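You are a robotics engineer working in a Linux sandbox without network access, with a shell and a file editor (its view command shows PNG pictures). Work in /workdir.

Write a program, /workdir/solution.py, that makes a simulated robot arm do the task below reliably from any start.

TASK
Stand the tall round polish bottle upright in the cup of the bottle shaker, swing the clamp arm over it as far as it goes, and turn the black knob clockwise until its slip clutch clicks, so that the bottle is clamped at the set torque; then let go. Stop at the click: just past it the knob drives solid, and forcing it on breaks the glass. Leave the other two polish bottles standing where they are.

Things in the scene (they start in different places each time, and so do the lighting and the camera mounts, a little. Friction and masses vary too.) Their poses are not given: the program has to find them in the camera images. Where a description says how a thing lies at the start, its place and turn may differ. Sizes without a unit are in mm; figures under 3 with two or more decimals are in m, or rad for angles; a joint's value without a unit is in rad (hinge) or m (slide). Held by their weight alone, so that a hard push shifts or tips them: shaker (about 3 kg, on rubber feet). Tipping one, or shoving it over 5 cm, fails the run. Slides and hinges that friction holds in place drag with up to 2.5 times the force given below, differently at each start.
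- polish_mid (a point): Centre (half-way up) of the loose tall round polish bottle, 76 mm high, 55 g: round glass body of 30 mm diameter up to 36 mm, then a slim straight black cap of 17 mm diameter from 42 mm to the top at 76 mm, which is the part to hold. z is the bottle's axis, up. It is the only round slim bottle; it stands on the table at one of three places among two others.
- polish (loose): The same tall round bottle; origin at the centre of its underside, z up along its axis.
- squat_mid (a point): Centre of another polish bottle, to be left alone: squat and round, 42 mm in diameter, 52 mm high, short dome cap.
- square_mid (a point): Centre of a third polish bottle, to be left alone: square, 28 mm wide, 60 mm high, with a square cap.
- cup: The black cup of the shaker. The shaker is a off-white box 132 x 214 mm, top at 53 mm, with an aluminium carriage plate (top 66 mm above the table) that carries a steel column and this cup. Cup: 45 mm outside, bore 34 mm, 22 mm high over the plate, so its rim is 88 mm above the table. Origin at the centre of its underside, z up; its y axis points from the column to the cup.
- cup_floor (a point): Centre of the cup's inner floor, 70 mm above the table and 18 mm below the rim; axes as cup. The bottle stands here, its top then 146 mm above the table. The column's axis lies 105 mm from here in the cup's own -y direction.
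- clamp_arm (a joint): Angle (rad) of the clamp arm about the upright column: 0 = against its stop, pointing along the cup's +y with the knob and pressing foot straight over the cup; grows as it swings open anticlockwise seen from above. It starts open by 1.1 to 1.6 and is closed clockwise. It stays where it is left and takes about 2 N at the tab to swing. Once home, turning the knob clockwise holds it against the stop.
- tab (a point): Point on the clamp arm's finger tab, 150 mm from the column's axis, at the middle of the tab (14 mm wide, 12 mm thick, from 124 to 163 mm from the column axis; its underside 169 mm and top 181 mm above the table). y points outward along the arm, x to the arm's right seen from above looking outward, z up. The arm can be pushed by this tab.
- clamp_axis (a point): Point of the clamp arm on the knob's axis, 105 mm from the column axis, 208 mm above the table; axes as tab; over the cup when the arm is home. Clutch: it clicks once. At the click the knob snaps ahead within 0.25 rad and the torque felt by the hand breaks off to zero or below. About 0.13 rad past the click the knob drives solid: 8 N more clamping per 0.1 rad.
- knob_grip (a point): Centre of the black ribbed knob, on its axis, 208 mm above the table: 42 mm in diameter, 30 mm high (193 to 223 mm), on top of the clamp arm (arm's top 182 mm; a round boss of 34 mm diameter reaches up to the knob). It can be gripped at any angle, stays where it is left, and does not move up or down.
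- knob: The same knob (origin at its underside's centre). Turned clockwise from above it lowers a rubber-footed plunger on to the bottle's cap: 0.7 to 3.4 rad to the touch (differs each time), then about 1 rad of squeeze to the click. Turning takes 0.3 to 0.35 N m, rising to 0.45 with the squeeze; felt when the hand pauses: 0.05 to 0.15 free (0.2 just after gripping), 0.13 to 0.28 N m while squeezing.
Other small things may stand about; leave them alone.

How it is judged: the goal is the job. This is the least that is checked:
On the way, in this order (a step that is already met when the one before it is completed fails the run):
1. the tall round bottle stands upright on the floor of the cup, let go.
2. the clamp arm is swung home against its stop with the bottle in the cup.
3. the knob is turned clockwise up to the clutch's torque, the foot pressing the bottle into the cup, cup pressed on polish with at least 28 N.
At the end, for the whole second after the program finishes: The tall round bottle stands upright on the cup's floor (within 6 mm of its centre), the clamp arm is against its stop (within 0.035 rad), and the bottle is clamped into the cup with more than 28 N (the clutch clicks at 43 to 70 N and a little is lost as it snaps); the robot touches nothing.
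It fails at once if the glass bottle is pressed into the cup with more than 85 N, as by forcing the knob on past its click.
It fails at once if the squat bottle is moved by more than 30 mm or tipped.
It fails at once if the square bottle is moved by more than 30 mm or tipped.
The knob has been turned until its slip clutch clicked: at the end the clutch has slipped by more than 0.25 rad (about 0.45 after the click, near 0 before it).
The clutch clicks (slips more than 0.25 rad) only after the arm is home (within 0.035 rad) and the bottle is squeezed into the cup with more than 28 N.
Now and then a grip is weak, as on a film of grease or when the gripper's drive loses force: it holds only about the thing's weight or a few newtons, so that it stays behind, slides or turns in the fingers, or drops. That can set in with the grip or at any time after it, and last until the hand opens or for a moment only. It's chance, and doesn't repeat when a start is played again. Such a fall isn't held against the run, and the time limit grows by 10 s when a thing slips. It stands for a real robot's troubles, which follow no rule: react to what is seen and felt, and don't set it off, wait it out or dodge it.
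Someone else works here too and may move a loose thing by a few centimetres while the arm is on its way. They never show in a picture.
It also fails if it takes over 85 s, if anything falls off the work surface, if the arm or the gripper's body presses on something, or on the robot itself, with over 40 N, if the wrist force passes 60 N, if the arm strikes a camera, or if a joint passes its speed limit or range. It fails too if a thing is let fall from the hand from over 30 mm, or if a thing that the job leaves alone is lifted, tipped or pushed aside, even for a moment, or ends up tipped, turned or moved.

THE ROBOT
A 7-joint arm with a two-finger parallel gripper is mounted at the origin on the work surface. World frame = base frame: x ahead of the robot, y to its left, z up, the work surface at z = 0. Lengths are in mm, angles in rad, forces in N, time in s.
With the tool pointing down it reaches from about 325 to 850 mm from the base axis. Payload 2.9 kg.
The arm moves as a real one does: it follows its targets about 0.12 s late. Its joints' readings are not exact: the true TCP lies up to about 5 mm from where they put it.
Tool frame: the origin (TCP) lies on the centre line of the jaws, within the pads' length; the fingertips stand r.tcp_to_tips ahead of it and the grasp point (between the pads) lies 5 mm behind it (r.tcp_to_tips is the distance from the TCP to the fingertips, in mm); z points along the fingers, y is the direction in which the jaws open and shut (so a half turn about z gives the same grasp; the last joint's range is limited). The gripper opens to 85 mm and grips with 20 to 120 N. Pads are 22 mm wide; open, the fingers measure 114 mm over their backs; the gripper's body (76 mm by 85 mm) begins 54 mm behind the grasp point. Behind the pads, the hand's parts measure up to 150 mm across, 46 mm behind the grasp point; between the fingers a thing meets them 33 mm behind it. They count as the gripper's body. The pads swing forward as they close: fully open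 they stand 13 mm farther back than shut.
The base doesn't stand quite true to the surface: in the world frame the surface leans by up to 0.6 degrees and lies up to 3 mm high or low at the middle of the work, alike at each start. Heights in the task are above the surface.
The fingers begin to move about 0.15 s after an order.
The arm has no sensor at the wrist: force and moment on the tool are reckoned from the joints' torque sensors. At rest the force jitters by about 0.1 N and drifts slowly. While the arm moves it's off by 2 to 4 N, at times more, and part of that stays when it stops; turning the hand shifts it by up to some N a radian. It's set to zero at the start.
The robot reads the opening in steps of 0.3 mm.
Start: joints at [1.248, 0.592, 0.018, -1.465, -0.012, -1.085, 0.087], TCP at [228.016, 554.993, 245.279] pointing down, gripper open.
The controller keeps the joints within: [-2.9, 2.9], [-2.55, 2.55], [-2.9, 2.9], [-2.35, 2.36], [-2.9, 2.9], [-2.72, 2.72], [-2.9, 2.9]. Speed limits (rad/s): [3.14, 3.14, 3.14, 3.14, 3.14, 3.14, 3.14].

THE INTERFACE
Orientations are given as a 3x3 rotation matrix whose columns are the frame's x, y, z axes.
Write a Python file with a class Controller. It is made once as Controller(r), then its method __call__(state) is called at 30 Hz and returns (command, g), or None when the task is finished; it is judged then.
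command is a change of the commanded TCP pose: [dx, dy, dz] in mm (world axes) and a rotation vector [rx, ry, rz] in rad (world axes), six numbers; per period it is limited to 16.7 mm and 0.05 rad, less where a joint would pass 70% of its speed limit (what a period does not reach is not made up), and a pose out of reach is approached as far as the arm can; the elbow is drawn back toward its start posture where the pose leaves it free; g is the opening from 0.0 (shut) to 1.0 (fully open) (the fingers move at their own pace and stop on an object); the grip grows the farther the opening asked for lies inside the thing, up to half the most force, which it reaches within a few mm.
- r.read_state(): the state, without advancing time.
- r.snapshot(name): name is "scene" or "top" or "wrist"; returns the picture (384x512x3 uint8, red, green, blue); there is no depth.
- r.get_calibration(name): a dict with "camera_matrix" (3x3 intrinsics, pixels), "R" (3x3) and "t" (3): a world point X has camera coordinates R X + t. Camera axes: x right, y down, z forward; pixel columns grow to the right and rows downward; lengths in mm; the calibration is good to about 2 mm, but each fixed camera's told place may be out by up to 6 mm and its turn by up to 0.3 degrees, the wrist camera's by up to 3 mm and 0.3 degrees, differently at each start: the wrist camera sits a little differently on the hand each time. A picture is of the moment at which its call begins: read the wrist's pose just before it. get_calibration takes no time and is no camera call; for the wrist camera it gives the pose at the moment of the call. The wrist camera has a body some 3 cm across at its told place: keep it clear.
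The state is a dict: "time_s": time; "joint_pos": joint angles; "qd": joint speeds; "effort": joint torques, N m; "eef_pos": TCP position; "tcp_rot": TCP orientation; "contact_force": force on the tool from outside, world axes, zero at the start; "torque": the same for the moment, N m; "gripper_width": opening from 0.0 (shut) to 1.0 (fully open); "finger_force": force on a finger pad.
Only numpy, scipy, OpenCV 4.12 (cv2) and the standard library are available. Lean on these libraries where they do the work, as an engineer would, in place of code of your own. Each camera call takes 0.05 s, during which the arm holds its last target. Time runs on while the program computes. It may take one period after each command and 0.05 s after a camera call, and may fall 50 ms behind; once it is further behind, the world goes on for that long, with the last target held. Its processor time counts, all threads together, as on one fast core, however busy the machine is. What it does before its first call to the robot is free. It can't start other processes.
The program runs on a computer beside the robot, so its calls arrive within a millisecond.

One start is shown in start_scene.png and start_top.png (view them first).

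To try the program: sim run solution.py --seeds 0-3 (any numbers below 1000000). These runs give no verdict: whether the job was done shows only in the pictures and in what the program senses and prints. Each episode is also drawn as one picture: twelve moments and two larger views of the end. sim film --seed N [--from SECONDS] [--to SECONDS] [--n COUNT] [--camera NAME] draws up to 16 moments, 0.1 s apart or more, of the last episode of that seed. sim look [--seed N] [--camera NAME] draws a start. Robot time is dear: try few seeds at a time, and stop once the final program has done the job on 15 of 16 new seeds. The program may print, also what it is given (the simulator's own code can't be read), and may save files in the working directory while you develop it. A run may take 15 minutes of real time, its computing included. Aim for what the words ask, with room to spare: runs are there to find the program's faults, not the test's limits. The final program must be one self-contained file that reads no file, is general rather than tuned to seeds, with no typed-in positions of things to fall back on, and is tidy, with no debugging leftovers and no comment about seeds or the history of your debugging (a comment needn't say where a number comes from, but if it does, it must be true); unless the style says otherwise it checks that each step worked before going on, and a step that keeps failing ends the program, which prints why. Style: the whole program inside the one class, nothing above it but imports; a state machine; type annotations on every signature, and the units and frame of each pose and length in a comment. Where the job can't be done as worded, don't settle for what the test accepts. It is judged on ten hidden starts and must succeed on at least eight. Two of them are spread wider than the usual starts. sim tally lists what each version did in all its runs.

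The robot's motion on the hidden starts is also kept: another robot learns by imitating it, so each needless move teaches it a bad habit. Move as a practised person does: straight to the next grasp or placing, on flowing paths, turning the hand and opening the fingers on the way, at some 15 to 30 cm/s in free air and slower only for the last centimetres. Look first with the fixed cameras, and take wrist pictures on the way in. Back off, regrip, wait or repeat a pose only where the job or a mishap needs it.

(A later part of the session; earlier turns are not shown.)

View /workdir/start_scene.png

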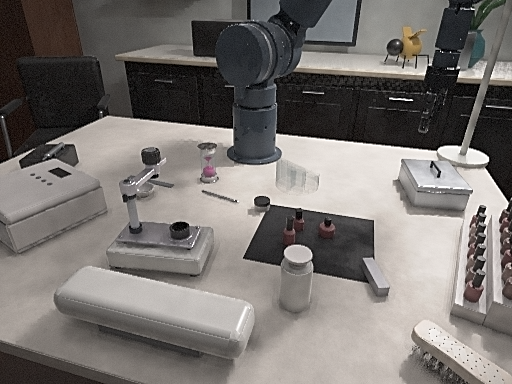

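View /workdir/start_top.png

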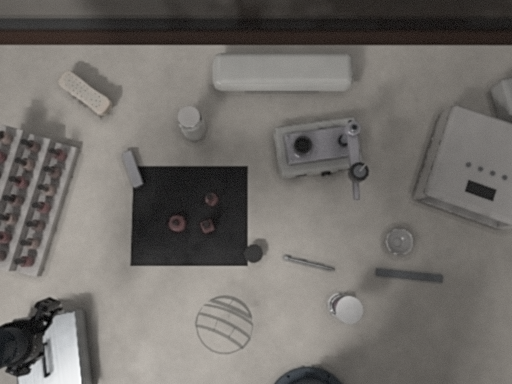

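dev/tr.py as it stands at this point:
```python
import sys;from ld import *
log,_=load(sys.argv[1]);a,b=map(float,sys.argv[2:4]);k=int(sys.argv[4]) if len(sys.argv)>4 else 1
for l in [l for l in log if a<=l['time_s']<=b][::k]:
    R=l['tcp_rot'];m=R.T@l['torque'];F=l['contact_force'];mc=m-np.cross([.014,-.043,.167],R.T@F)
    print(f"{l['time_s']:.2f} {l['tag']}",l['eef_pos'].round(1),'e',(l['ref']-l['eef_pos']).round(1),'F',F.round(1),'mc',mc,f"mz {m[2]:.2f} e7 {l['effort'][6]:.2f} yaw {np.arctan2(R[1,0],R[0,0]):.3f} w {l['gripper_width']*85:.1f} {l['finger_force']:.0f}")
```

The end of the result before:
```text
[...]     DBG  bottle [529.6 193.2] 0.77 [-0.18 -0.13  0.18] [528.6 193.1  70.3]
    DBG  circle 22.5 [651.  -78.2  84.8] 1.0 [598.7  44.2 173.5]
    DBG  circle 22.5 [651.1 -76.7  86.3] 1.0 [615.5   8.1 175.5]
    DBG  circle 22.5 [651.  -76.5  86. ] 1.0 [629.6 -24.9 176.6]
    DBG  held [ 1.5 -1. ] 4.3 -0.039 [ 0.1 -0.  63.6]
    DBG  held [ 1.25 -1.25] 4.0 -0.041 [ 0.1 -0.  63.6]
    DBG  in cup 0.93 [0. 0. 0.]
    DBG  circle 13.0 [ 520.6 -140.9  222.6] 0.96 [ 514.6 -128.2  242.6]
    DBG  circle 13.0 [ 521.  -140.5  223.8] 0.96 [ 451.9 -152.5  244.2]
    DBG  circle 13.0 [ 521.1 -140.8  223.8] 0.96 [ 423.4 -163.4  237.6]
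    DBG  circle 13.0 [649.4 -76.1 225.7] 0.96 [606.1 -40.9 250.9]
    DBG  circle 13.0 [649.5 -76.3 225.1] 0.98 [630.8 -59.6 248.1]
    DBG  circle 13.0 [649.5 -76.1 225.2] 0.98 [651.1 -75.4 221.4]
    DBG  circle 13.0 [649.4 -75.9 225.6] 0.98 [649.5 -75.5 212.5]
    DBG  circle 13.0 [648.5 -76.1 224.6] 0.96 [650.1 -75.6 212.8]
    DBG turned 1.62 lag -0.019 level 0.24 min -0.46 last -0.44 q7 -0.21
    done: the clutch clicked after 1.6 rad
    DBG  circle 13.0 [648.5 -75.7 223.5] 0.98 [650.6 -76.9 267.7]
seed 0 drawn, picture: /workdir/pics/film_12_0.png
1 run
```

```bash
cd /workdir; sed -i "s/'mc',mc,//; s/{l\['finger_force'\]:.0f}/{l['finger_force']:.1f}/" dev/tr.py; python3 dev/tr.py r0 6.5 12.2 4; python3 dev/tr.py r0 12.2 19.6 2
```

View /workdir/pics/film_12_0.png

```text
6.50 insert [650.2 -77.7 167.2] e [ 0.7  1.1 -4.5] F [ 0.6 -1.5 -0.1] mz 0.04 e7 -0.84 yaw 0.467 w 15.1 58.4
6.63 insert [650.5 -76.  164. ] e [ 0.4 -0.5 -7.1] F [ 0.7 -0.3  0.2] mz 0.06 e7 -0.23 yaw 0.471 w 15.1 58.4
6.77 insert [654.9 -75.9 159.5] e [-4.  -0.7 -5.8] F [ 1.1 -1.  -0.5] mz -0.01 e7 0.70 yaw 0.474 w 15.1 58.4
6.90 insert [650.7 -76.7 152.5] e [0.2 0.2 0.2] F [ 1.9 -0.8  1.6] mz 0.11 e7 0.74 yaw 0.471 w 15.1 58.4
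7.03 insert [650.  -77.2 151.2] e [1.  0.7 0.9] F [ 1.8 -1.5 -0.9] mz 0.07 e7 0.74 yaw 0.470 w 15.1 58.4
7.17 insert [650.9 -76.8 150.9] e [-0.   0.2 -0.5] F [ 1.4 -0.3  0.4] mz 0.06 e7 0.76 yaw 0.470 w 15.1 58.4
7.30 insert [651.6 -76.7 150.1] e [-0.7  0.1 -1.7] F [ 1.7 -1.7 -0.5] mz 0.08 e7 0.75 yaw 0.470 w 15.1 58.5
7.43 insert [650.3 -76.6 146.5] e [ 0.6  0.  -0.3] F [ 2.5 -2.1 -0.8] mz 0.10 e7 0.68 yaw 0.469 w 15.1 58.5
7.57 insert [650.6 -76.6 144.4] e [ 0.3  0.  -0.3] F [ 2.8 -0.2  0.1] mz 0.13 e7 0.69 yaw 0.469 w 15.1 58.5
7.70 insert [650.9 -76.6 142.3] e [-0.   0.  -0.4] F [ 2.7  0.  -0.5] mz 0.13 e7 0.70 yaw 0.469 w 15.1 58.5
7.83 insert [650.9 -76.6 140.2] e [ 0.1 -0.  -0.4] F [ 2.4 -0.4  0.3] mz 0.11 e7 0.69 yaw 0.469 w 15.1 58.5
7.97 insert [650.9 -76.6 138.2] e [-0.   0.  -0.5] F [ 1.8 -1.3  0.2] mz 0.08 e7 0.71 yaw 0.469 w 15.1 58.5
8.10 insert [650.9 -76.6 136. ] e [-0.  -0.  -0.5] F [2.7 0.1 0.3] mz 0.12 e7 0.71 yaw 0.469 w 15.1 58.5
8.23 insert [651.2 -76.6 134.9] e [-0.3  0.   0.1] F [-0.6  0.5 11.9] mz 0.06 e7 0.76 yaw 0.469 w 15.1 59.5
8.37 insert [650.9 -76.6 134. ] e [-0.   0.   0.9] F [ 2.1 -1.8  1. ] mz 0.08 e7 0.76 yaw 0.470 w 20.9 0.0
8.50 swing [650.2 -76.6 133.5] e [ 0.8 -0.   2.6] F [ 2.5 -0.5  0.7] mz 0.10 e7 0.70 yaw 0.469 w 40.7 0.0
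8.63 swing [650.3 -76.4 132.8] e [ 0.6 -0.1 15.4] F [ 1.3 -1.2 -0.4] mz 0.05 e7 -1.21 yaw 0.472 w 60.5 0.0
8.77 swing [647.3 -75.7 137. ] e [ 3.6 -0.9 39.7] F [ 1.8 -1.3 -3.9] mz 0.10 e7 -1.12 yaw 0.517 w 78.8 0.0
8.90 swing [647.1 -75.9 164.5] e [ 3.4 -0.8 44.6] F [ 1.2 -2.1 -2.9] mz 0.03 e7 -1.08 yaw 0.610 w 84.9 0.0
9.03 swing [649.7 -76.5 200.7] e [-6.8 -3.1 31.2] F [ 2.  -1.2 -0.4] mz 0.04 e7 -1.08 yaw 0.721 w 84.9 0.0
9.22 swing [647.9 -80.5 233.5] e [-28.4  -8.    5. ] F [2.  0.2 0. ] mz 0.01 e7 -1.10 yaw 0.843 w 84.9 0.0
9.35 swing [621.9 -88.5 237.3] e [-33.3 -11.7   2.1] F [ 1.8  0.5 -1.9] mz 0.11 e7 -1.25 yaw 0.944 w 84.9 0.0
9.53 swing [591.4 -98.  242. ] e [-33.9 -14.1  -2. ] F [3.  1.6 0.4] mz 0.06 e7 -1.19 yaw 1.072 w 84.9 0.0
9.72 swing [ 549.5 -114.9  241.7] e [-23.2  -9.1  -1. ] F [-2.   0.3 -2.1] mz 0.06 e7 -0.99 yaw 1.207 w 84.9 0.0
9.85 swing [ 530.  -122.2  243.2] e [-34.8 -13.6  -1.8] F [1.5 1.8 0. ] mz 0.04 e7 -1.20 yaw 1.297 w 84.9 0.0
10.03 swing [ 489.4 -138.6  244.4] e [-25.4  -9.   -2.2] F [-3.   1.4 -1. ] mz 0.08 e7 -1.25 yaw 1.423 w 84.9 0.0
10.17 swing [ 467.9 -146.6  244.4] e [-32.2 -11.3  -2.6] F [ 0.7  1.3 -2.1] mz 0.05 e7 -1.17 yaw 1.524 w 84.9 0.0
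10.35 swing [ 431.5 -160.4  244.5] e [-10.5  -2.2 -12.3] F [-3.8 -0.7  0.1] mz -0.01 e7 -0.95 yaw 1.633 w 84.9 0.0
10.48 swing [ 423.4 -163.4  237.6] e [ -4.1   1.3 -24.9] F [-2.5  1.3  0.7] mz 0.05 e7 -0.87 yaw 1.676 w 84.9 0.0
10.67 swing [ 418.5 -166.4  219.1] e [  1.3   5.6 -27.3] F [-2.1 -0.2  2.7] mz 0.00 e7 -0.83 yaw 1.681 w 84.9 0.0
10.80 swing [ 419.3 -164.2  196.5] e [  1.8   6.3 -19.4] F [-2.1 -0.   0.4] mz -0.00 e7 -0.29 yaw 1.683 w 84.9 0.0
10.93 swing [ 419.2 -160.   178.3] e [ 4.5  9.4 -5.4] F [-3.2 -0.4 -1.8] mz -0.02 e7 0.83 yaw 1.684 w 84.9 0.0
11.07 swing [ 421.3 -151.4  171.6] e [ 7.  14.7  1.2] F [-3.7 -1.3 -0.9] mz -0.07 e7 0.96 yaw 1.682 w 84.9 0.0
11.20 swing [ 425.2 -137.5  171.4] e [10.8 20.   1.4] F [-1.7 -6.2 -3. ] mz 0.22 e7 0.70 yaw 1.679 w 84.9 2.0
11.33 swing [ 430.8 -118.4  170.9] e [14.3 17.9  1.9] F [-3.7 -5.7  0.8] mz 0.23 e7 0.70 yaw 1.681 w 84.9 2.0
11.47 swing [ 442.5 -101.1  171. ] e [12.8 14.6  1.8] F [-6.7 -3.8 -0.5] mz 0.08 e7 0.80 yaw 1.684 w 84.9 2.0
11.60 swing [453.6 -86.9 171.4] e [13.4 13.1  1.4] F [-6.1 -4.9  1. ] mz 0.12 e7 0.75 yaw 1.683 w 84.9 2.0
11.73 swing [466.  -74.6 171.6] e [14.1 12.   1.2] F [-4.3 -6.2  0.2] mz 0.15 e7 0.75 yaw 1.682 w 84.9 1.9
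11.87 swing [478.7 -64.  171.9] e [15.8 11.3  0.9] F [-5.3 -5.  -1.7] mz 0.28 e7 0.62 yaw 1.680 w 84.9 1.9
12.00 swing [492.  -55.1 172. ] e [18.1 10.5  0.7] F [-5.2 -6.2 -0.2] mz 0.18 e7 0.67 yaw 1.676 w 84.9 1.9
12.13 swing [506.4 -47.8 172.2] e [20.2  9.6  0.6] F [-6.5 -5.5  1.1] mz 0.19 e7 0.66 yaw 1.670 w 84.9 2.0
12.20 swing [514.4 -43.5 172. ] e [20.7  7.7  0.8] F [-6.6 -4.1  2.3] mz 0.21 e7 0.65 yaw 1.669 w 84.9 2.0
12.27 swing [522.7 -39.8 171.8] e [21.2  6.   0.9] F [-8.4 -3.4  0.3] mz 0.18 e7 0.66 yaw 1.670 w 84.9 2.0
12.33 swing [531.3 -37.2 171.8] e [21.8  4.9  1. ] F [-7.  -4.1  3.1] mz 0.15 e7 0.72 yaw 1.670 w 84.9 2.0
12.40 swing [540.1 -35.  171.8] e [22.   3.6  1. ] F [-7.9 -3.7  0.5] mz 0.19 e7 0.70 yaw 1.670 w 84.9 2.0
12.47 swing [549.1 -33.2 171.7] e [20.8  2.4  1.1] F [-6.9 -3.5  2.2] mz 0.18 e7 0.65 yaw 1.670 w 84.9 2.1
12.53 swing [558.  -31.5 171.5] e [18.   0.8  1.3] F [-7.5 -2.8  0.6] mz 0.22 e7 0.61 yaw 1.672 w 84.9 2.0
12.60 swing [566.1 -29.6 171.1] e [14.7 -1.3  1.7] F [-7. -3.  1.] mz 0.19 e7 0.63 yaw 1.674 w 84.9 1.9
12.67 swing [572.7 -28.1 170.8] e [12.2 -3.   2. ] F [-7.3 -3.5 -0.3] mz 0.17 e7 0.67 yaw 1.676 w 84.9 1.9
12.73 swing [577.9 -27.1 170.7] e [10.7 -4.3  2.1] F [-8.2 -3.   0.3] mz 0.17 e7 0.64 yaw 1.678 w 84.9 1.9
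12.80 swing [582.4 -26.4 170.9] e [ 9.6 -5.2  1.9] F [-6.6 -1.7 -1.8] mz 0.19 e7 0.55 yaw 1.680 w 84.9 1.8
12.87 swing [586.4 -27.  171.2] e [ 8.  -4.8  1.6] F [-8.3 -2.1 -2.6] mz 0.04 e7 0.25 yaw 1.681 w 84.9 1.9
12.93 swing [590.7 -28.  171.7] e [ 5.3 -4.   1.1] F [-7.4  0.4 -3.8] mz -0.05 e7 -0.42 yaw 1.682 w 84.9 1.8
13.00 swing [594.7 -29.2 172.6] e [ 2.4 -3.   0.2] F [-6.   3.4 -3.4] mz -0.06 e7 -0.77 yaw 1.683 w 84.9 1.9
13.07 swing [597.6 -30.8 173.6] e [ 0.4 -1.5 -0.8] F [-5.4  4.9 -2.6] mz -0.14 e7 -0.70 yaw 1.684 w 84.9 1.9
13.13 swing [599.1 -32.5 174.3] e [-0.3 -0.  -1.5] F [-6.3  5.  -2.8] mz -0.22 e7 -0.61 yaw 1.683 w 84.9 1.9
13.20 swing [599.9 -33.7 174.8] e [-0.2  1.  -2. ] F [-6.3  4.6 -0.8] mz -0.19 e7 -0.62 yaw 1.683 w 84.9 1.7
13.27 swing [600.1 -33.8 174.7] e [ 0.4  0.9 -1.9] F [-6.8  3.8 -1. ] mz -0.22 e7 -0.61 yaw 1.683 w 84.9 1.9
13.33 swing [600.3 -33.8 174.4] e [-1.5  0.5  0. ] F [-8.9  3.9  2.2] mz -0.24 e7 -0.59 yaw 1.684 w 84.9 2.8
13.40 swing [600.6 -33.8 174. ] e [-2.1  0.6  0.7] F [-11.    5.    7.1] mz -0.25 e7 -0.59 yaw 1.684 w 84.9 4.7
13.47 grip [600.6 -33.8 174.1] e [-3.2  1.   1.8] F [-11.    5.1   5.3] mz -0.23 e7 -0.58 yaw 1.685 w 84.9 4.1
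13.53 grip [600.6 -33.8 174. ] e [-5.2  1.6  5.2] F [-10.7   5.5   6.4] mz -0.19 e7 -0.64 yaw 1.686 w 84.9 4.3
13.60 grip [600.5 -34.1 174.1] e [-7.2  2.5 11.5] F [-9.   7.2  5.6] mz -0.35 e7 -0.47 yaw 1.687 w 84.9 4.1
13.67 grip [600.  -34.8 174.7] e [-8.1  3.7 20.5] F [-4.7  6.4 -1.1] mz -0.19 e7 -0.48 yaw 1.686 w 84.9 1.7
13.73 grip [597.3 -37.  179.2] e [-5.9  6.1 28. ] F [-0.3 -0.1 -2.8] mz 0.02 e7 -0.61 yaw 1.682 w 84.9 0.0
13.80 grip [593.1 -37.  188.6] e [-1.7  5.9 31.2] F [-1.1 -0.5 -1.6] mz -0.01 e7 -0.74 yaw 1.680 w 84.9 0.0
13.87 grip [588.4 -35.5 201. ] e [ 4.1  3.6 29.7] F [-4.3  1.8 -1.6] mz 0.05 e7 -0.75 yaw 1.680 w 84.9 0.0
13.93 grip [586.4 -35.1 214.2] e [ 9.2  0.8 24.2] F [-4.4 -0.1 -2.4] mz -0.05 e7 -0.65 yaw 1.681 w 84.9 0.0
14.05 grip [591.  -36.1 235.3] e [10.  -2.3  7.4] F [-2.6  0.9  0.6] mz 0.02 e7 -0.85 yaw 1.681 w 84.9 0.0
14.12 grip [593.6 -35.7 240.3] e [14.7 -8.3  3.9] F [-3.7  0.9 -1.1] mz -0.01 e7 -0.83 yaw 1.683 w 84.9 0.0
14.18 grip [597.5 -37.2 244.5] e [ 19.2 -13.2   0.1] F [-4.4  0.4 -1.8] mz -0.05 e7 -0.79 yaw 1.684 w 84.9 0.0
14.25 grip [606.1 -40.9 250.9] e [ 19.1 -16.   -6. ] F [-2.4  1.9  0.7] mz 0.07 e7 -0.93 yaw 1.682 w 84.9 0.0
14.37 grip [619.  -50.5 250.8] e [ 14.3 -12.7  -5.5] F [-2.8  0.4 -0.2] mz 0.05 e7 -0.90 yaw 1.679 w 84.9 0.0
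14.43 grip [623.9 -54.1 249.4] e [ 16.6 -14.6  -3.4] F [-3.7  1.2 -0.6] mz -0.00 e7 -0.82 yaw 1.681 w 84.9 0.0
14.50 grip [630.8 -59.6 248.1] e [ 14.8 -13.2  -1.4] F [-4.2  2.6  0.7] mz 0.07 e7 -0.89 yaw 1.682 w 84.9 0.0
14.62 grip [641.8 -70.2 246.5] e [ 6.5 -4.9  0.4] F [-2.6 -0.3 -0.8] mz 0.01 e7 -0.84 yaw 1.679 w 84.9 0.0
14.68 grip [644.8 -72.3 245.9] e [ 4.5 -3.7 -0.1] F [-3.8  2.3 -1.7] mz 0.06 e7 -0.89 yaw 1.681 w 84.9 0.0
14.75 grip [647.9 -74.4 246.3] e [ 1.5 -1.7 -3.4] F [-3.3  0.7 -1.1] mz 0.00 e7 -0.83 yaw 1.682 w 79.3 0.0
14.82 grip [650.3 -76.5 245.9] e [-0.9  0.3 -7.6] F [-2.4  0.2  0.5] mz 0.00 e7 -0.81 yaw 1.681 w 70.6 0.0
14.88 grip [649.7 -76.9 243.9] e [ -0.3   0.8 -11.3] F [-2.3 -0.3 -0.1] mz -0.01 e7 -0.80 yaw 1.682 w 62.5 0.0
14.95 grip [650.  -76.4 241.6] e [ -0.6   0.2 -14.9] F [-3.7  1.2  0.8] mz 0.02 e7 -0.85 yaw 1.682 w 61.9 0.0
15.02 grip [652.7 -76.6 237.5] e [ -3.3   0.3 -16.4] F [-1.7  0.2  1.6] mz 0.00 e7 -0.80 yaw 1.683 w 61.9 0.0
15.08 grip [652.8 -76.1 229.8] e [ -3.4  -0.1 -13.2] F [-2.4  0.8  1. ] mz 0.02 e7 -0.84 yaw 1.683 w 61.9 0.0
15.15 grip [651.1 -75.4 221.4] e [-1.6 -0.9 -7.6] F [-2.9  0.3 -0.2] mz -0.05 e7 -0.75 yaw 1.684 w 61.9 0.0
15.27 grip [648.4 -78.2 212.4] e [1.1 1.9 0.1] F [-3.   0.3 -0.5] mz 0.00 e7 -0.83 yaw 1.681 w 61.9 0.0
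15.33 grip [648.5 -79.2 211.7] e [1.  3.  0.5] F [-2.4  0.6  0.1] mz 0.02 e7 -0.76 yaw 1.680 w 61.9 0.0
15.40 grip [649.1 -79.3 212.1] e [0.3 3.1 0.1] F [-2.8 -0.3 -0.5] mz -0.02 e7 -0.20 yaw 1.680 w 61.9 0.0
15.47 grip [649.2 -78.1 212. ] e [0.3 2.  0.3] F [-3.7  0.1 -0.7] mz -0.01 e7 0.50 yaw 1.682 w 61.9 0.0
15.53 turn [649.5 -76.3 211.9] e [-0.   0.2  0.3] F [-3. -1. -1.] mz -0.09 e7 0.90 yaw 1.684 w 61.9 0.0
15.60 turn [649.7 -75.1 212.1] e [-0.3 -1.   0.1] F [-1.9 -1.  -0.4] mz -0.07 e7 0.89 yaw 1.685 w 61.9 0.0
15.67 turn [649.6 -74.7 212. ] e [-0.2 -1.3  0.3] F [-0.8 -0.3 -1.2] mz -0.03 e7 0.84 yaw 1.685 w 61.9 0.0
15.73 turn [649.6 -75.1 212.1] e [-0.1 -0.9  0.2] F [-0.4 -0.1 -0.6] mz -0.02 e7 0.74 yaw 1.684 w 56.1 0.0
15.80 turn [649.5 -75.5 212.2] e [-0.  -0.5  0.1] F [-1.5  0.5 -1.3] mz 0.02 e7 0.58 yaw 1.684 w 46.5 0.0
15.87 turn [649.7 -75.5 212.5] e [-0.3 -0.6 -0.3] F [-3.7  1.4  1. ] mz 0.05 e7 0.47 yaw 1.684 w 39.2 60.2
15.98 turn [649.6 -75.5 212.5] e [-0.2 -0.5 -0.3] F [-2.7  3.2  1.7] mz 0.07 e7 0.14 yaw 1.684 w 39.2 60.7
16.05 turn [649.6 -75.5 212.5] e [-0.2 -0.5 -0.2] F [-2.9  2.9  4.1] mz 0.05 e7 0.20 yaw 1.684 w 39.2 60.8
16.12 turn [649.6 -75.5 212.5] e [-0.1 -0.6 -0.2] F [-2.5  1.9  2.7] mz -0.01 e7 1.02 yaw 1.683 w 39.2 60.7
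16.18 turn [649.5 -75.6 212.5] e [-0.1 -0.5 -0.2] F [-0.2  2.4  2.5] mz -0.14 e7 1.08 yaw 1.674 w 39.2 60.7
16.25 turn [649.4 -75.5 212.6] e [ 0.1 -0.5 -0.3] F [1.8 0.9 1.3] mz -0.27 e7 1.25 yaw 1.656 w 39.2 60.5
16.32 turn [649.2 -75.5 212.6] e [ 0.3 -0.6 -0.3] F [ 3.7  0.6 -0.5] mz -0.36 e7 1.40 yaw 1.627 w 39.2 60.4
16.38 turn [649.4 -75.5 212.5] e [ 0.1 -0.6 -0.3] F [2.5 1.4 0. ] mz -0.32 e7 1.38 yaw 1.587 w 39.2 60.5
16.45 turn [649.6 -75.5 212.5] e [-0.2 -0.5 -0.2] F [-0.4  2.3  5.3] mz -0.31 e7 1.36 yaw 1.541 w 39.2 60.9
16.52 turn [649.9 -75.6 212.4] e [-0.4 -0.5 -0.1] F [-5.4  2.7  9.3] mz -0.37 e7 1.42 yaw 1.492 w 39.2 61.3
16.58 turn [650.1 -75.6 212.3] e [-0.6 -0.5 -0.1] F [-7.8  3.8 10.8] mz -0.33 e7 1.37 yaw 1.443 w 39.2 61.5
16.65 turn [650.1 -75.6 212.4] e [-0.6 -0.5 -0.1] F [-7.7  4.2  9.2] mz -0.29 e7 1.31 yaw 1.393 w 39.2 61.5
16.72 turn [650.1 -75.6 212.4] e [-0.6 -0.5 -0.2] F [-7.1  3.3  5.2] mz -0.32 e7 1.36 yaw 1.343 w 39.2 61.3
16.78 turn [650.  -75.5 212.5] e [-0.6 -0.5 -0.3] F [-5.1  1.5  2.8] mz -0.35 e7 1.41 yaw 1.293 w 39.2 61.0
16.85 turn [650.  -75.5 212.5] e [-0.5 -0.5 -0.3] F [-4.7  2.4  3.9] mz -0.32 e7 1.35 yaw 1.243 w 39.2 60.9
16.92 turn [650.  -75.5 212.6] e [-0.6 -0.6 -0.3] F [-3.3  1.3  2.1] mz -0.32 e7 1.35 yaw 1.193 w 39.2 60.9
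16.98 turn [650.1 -75.5 212.6] e [-0.6 -0.5 -0.3] F [-3.7  1.8  3.1] mz -0.32 e7 1.33 yaw 1.143 w 39.2 60.9
17.05 turn [650.  -75.5 212.6] e [-0.5 -0.6 -0.3] F [-1.7  2.9  2.5] mz -0.27 e7 1.33 yaw 1.093 w 39.2 60.8
17.12 turn [650.  -75.5 212.6] e [-0.5 -0.6 -0.4] F [-1.3  1.7  1.1] mz -0.33 e7 1.36 yaw 1.043 w 39.2 60.7
17.18 turn [650.  -75.5 212.6] e [-0.5 -0.6 -0.4] F [-1.1  2.1 -0.7] mz -0.30 e7 1.34 yaw 0.993 w 39.2 60.7
17.25 turn [650.  -75.5 212.6] e [-0.5 -0.6 -0.4] F [-1.1  0.8 -0.1] mz -0.36 e7 1.38 yaw 0.943 w 39.2 60.7
17.32 turn [650.  -75.5 212.6] e [-0.6 -0.6 -0.4] F [-1.2  1.3  0.9] mz -0.34 e7 1.38 yaw 0.893 w 39.2 60.7
17.38 turn [650.  -75.5 212.6] e [-0.6 -0.5 -0.4] F [0.4 0.4 1. ] mz -0.31 e7 1.34 yaw 0.843 w 39.2 60.7
17.45 turn [650.1 -75.5 212.6] e [-0.6 -0.5 -0.4] F [-1.6 -0.4  0.6] mz -0.41 e7 1.45 yaw 0.793 w 39.2 60.7
17.52 turn [650.1 -75.5 212.6] e [-0.6 -0.5 -0.4] F [-0.2  1.1  0.2] mz -0.33 e7 1.38 yaw 0.743 w 39.2 60.7
17.58 turn [650.1 -75.6 212.6] e [-0.7 -0.5 -0.4] F [-0.1  1.9  0.4] mz -0.31 e7 1.36 yaw 0.693 w 39.2 60.8
17.65 turn [650.1 -75.6 212.6] e [-0.7 -0.5 -0.4] F [0.4 0.7 0.9] mz -0.34 e7 1.36 yaw 0.643 w 39.2 60.8
17.72 turn [650.2 -75.6 212.6] e [-0.7 -0.5 -0.4] F [0.9 3.1 2.5] mz -0.28 e7 1.30 yaw 0.594 w 39.2 60.8
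17.78 turn [650.2 -75.6 212.7] e [-0.7 -0.5 -0.4] F [1.  2.1 3.5] mz -0.32 e7 1.36 yaw 0.544 w 39.2 60.8
17.85 turn [650.2 -75.6 212.7] e [-0.7 -0.5 -0.4] F [1.6 2.  1.3] mz -0.33 e7 1.36 yaw 0.494 w 39.2 60.8
17.92 turn [650.2 -75.6 212.7] e [-0.7 -0.5 -0.5] F [2.4 0.9 2. ] mz -0.32 e7 1.38 yaw 0.444 w 39.2 60.7
17.98 turn [650.2 -75.6 212.7] e [-0.8 -0.4 -0.5] F [ 2.  -0.3  3.1] mz -0.35 e7 1.42 yaw 0.394 w 39.2 60.7
18.05 turn [650.2 -75.6 212.8] e [-0.8 -0.4 -0.5] F [2.6 0.9 2.8] mz -0.33 e7 1.39 yaw 0.344 w 39.2 60.7
18.12 turn [650.3 -75.7 212.8] e [-0.8 -0.4 -0.5] F [2.9 0.3 1.5] mz -0.33 e7 1.38 yaw 0.294 w 39.2 60.7
18.18 turn [650.3 -75.7 212.8] e [-0.8 -0.4 -0.5] F [ 1.2 -0.2  0.9] mz -0.43 e7 1.47 yaw 0.244 w 39.2 60.7
18.25 turn [650.3 -75.7 212.8] e [-0.8 -0.4 -0.6] F [ 1.8 -0.8  1.8] mz -0.20 e7 1.24 yaw 0.193 w 39.2 60.7
18.32 turn [650.3 -75.7 212.8] e [-0.9 -0.4 -0.5] F [ 2.3 -2.2  2.4] mz 0.05 e7 0.86 yaw 0.141 w 39.2 60.8
18.38 turn [650.4 -75.7 212.8] e [-0.9 -0.3 -0.5] F [ 2.5 -0.2  5.4] mz 0.27 e7 0.53 yaw 0.104 w 39.2 60.9
18.45 turn [650.4 -75.8 212.8] e [-0.9 -0.3 -0.5] F [2.6 0.2 4.6] mz 0.33 e7 0.48 yaw 0.087 w 39.2 60.9
18.52 turn [650.1 -75.6 212.8] e [0. 0. 0.] F [ 6.4 -3.5  3.7] mz 0.35 e7 0.50 yaw 0.080 w 39.2 60.8
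18.63 turn [650.1 -75.3 212.6] e [ 0.  -0.3  0.2] F [ 4.5 -7.8  8.3] mz 0.34 e7 0.51 yaw 0.082 w 39.2 61.3
18.70 turn [650.2 -75.4 212.5] e [-0.1 -0.3  0.3] F [ 2.6 -6.6 12.5] mz 0.31 e7 0.54 yaw 0.082 w 39.2 61.7
18.77 turn [649.5 -74.5 211. ] e [ 0.6 -1.2  1.8] F [ 2.  -1.6 -0.1] mz 0.17 e7 0.67 yaw 0.083 w 45.0 0.0
18.83 leave [650.  -72.4 209. ] e [ 0.1 -3.2  3.8] F [ 2.2 -1.8 -0.9] mz 0.13 e7 0.71 yaw 0.085 w 54.9 0.0
18.90 leave [650.7 -72.8 210.1] e [-0.6 -2.8  3.4] F [ 4.4 -2.9 -0.8] mz 0.20 e7 0.62 yaw 0.086 w 61.9 0.0
18.97 leave [650.4 -74.9 211.9] e [-0.3 -0.8  4.1] F [ 2.8 -2.4 -1.4] mz 0.17 e7 0.65 yaw 0.085 w 61.9 0.0
19.03 leave [650.9 -77.  215.5] e [-0.7  1.4  5.8] F [ 3.2 -2.  -1.1] mz 0.16 e7 0.69 yaw 0.083 w 61.9 0.0
19.10 leave [650.7 -78.  219.5] e [-0.6  2.3 10. ] F [ 2.8 -1.2 -0.9] mz 0.13 e7 0.72 yaw 0.082 w 61.9 0.0
19.17 leave [649.3 -77.6 223.7] e [ 0.8  2.  15.8] F [ 2.4 -1.  -2. ] mz 0.10 e7 0.75 yaw 0.082 w 61.9 0.0
19.23 leave [646.6 -76.9 229.1] e [ 3.6  1.3 20.6] F [ 2.5 -1.9 -1.9] mz 0.13 e7 0.69 yaw 0.082 w 61.9 0.0
19.30 leave [644.4 -76.5 236.8] e [ 5.7  0.8 21.8] F [ 0.4 -2.3 -3.3] mz 0.08 e7 0.74 yaw 0.082 w 61.9 0.0
19.37 leave [646.  -76.6 248.1] e [ 4.1  0.9 16.8] F [ 1.4 -2.6 -3. ] mz 0.10 e7 0.73 yaw 0.082 w 61.9 0.0
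19.43 leave [648.8 -76.9 259.6] e [1.3 1.2 8.7] F [ 2.5 -1.7 -0.9] mz 0.13 e7 0.69 yaw 0.082 w 61.9 0.0
19.50 end [650.6 -76.9 267.7] e [-0.5  1.3  1.4] F [ 2.8 -1.8 -1. ] mz 0.14 e7 0.70 yaw 0.082 w 61.9 0.0
```

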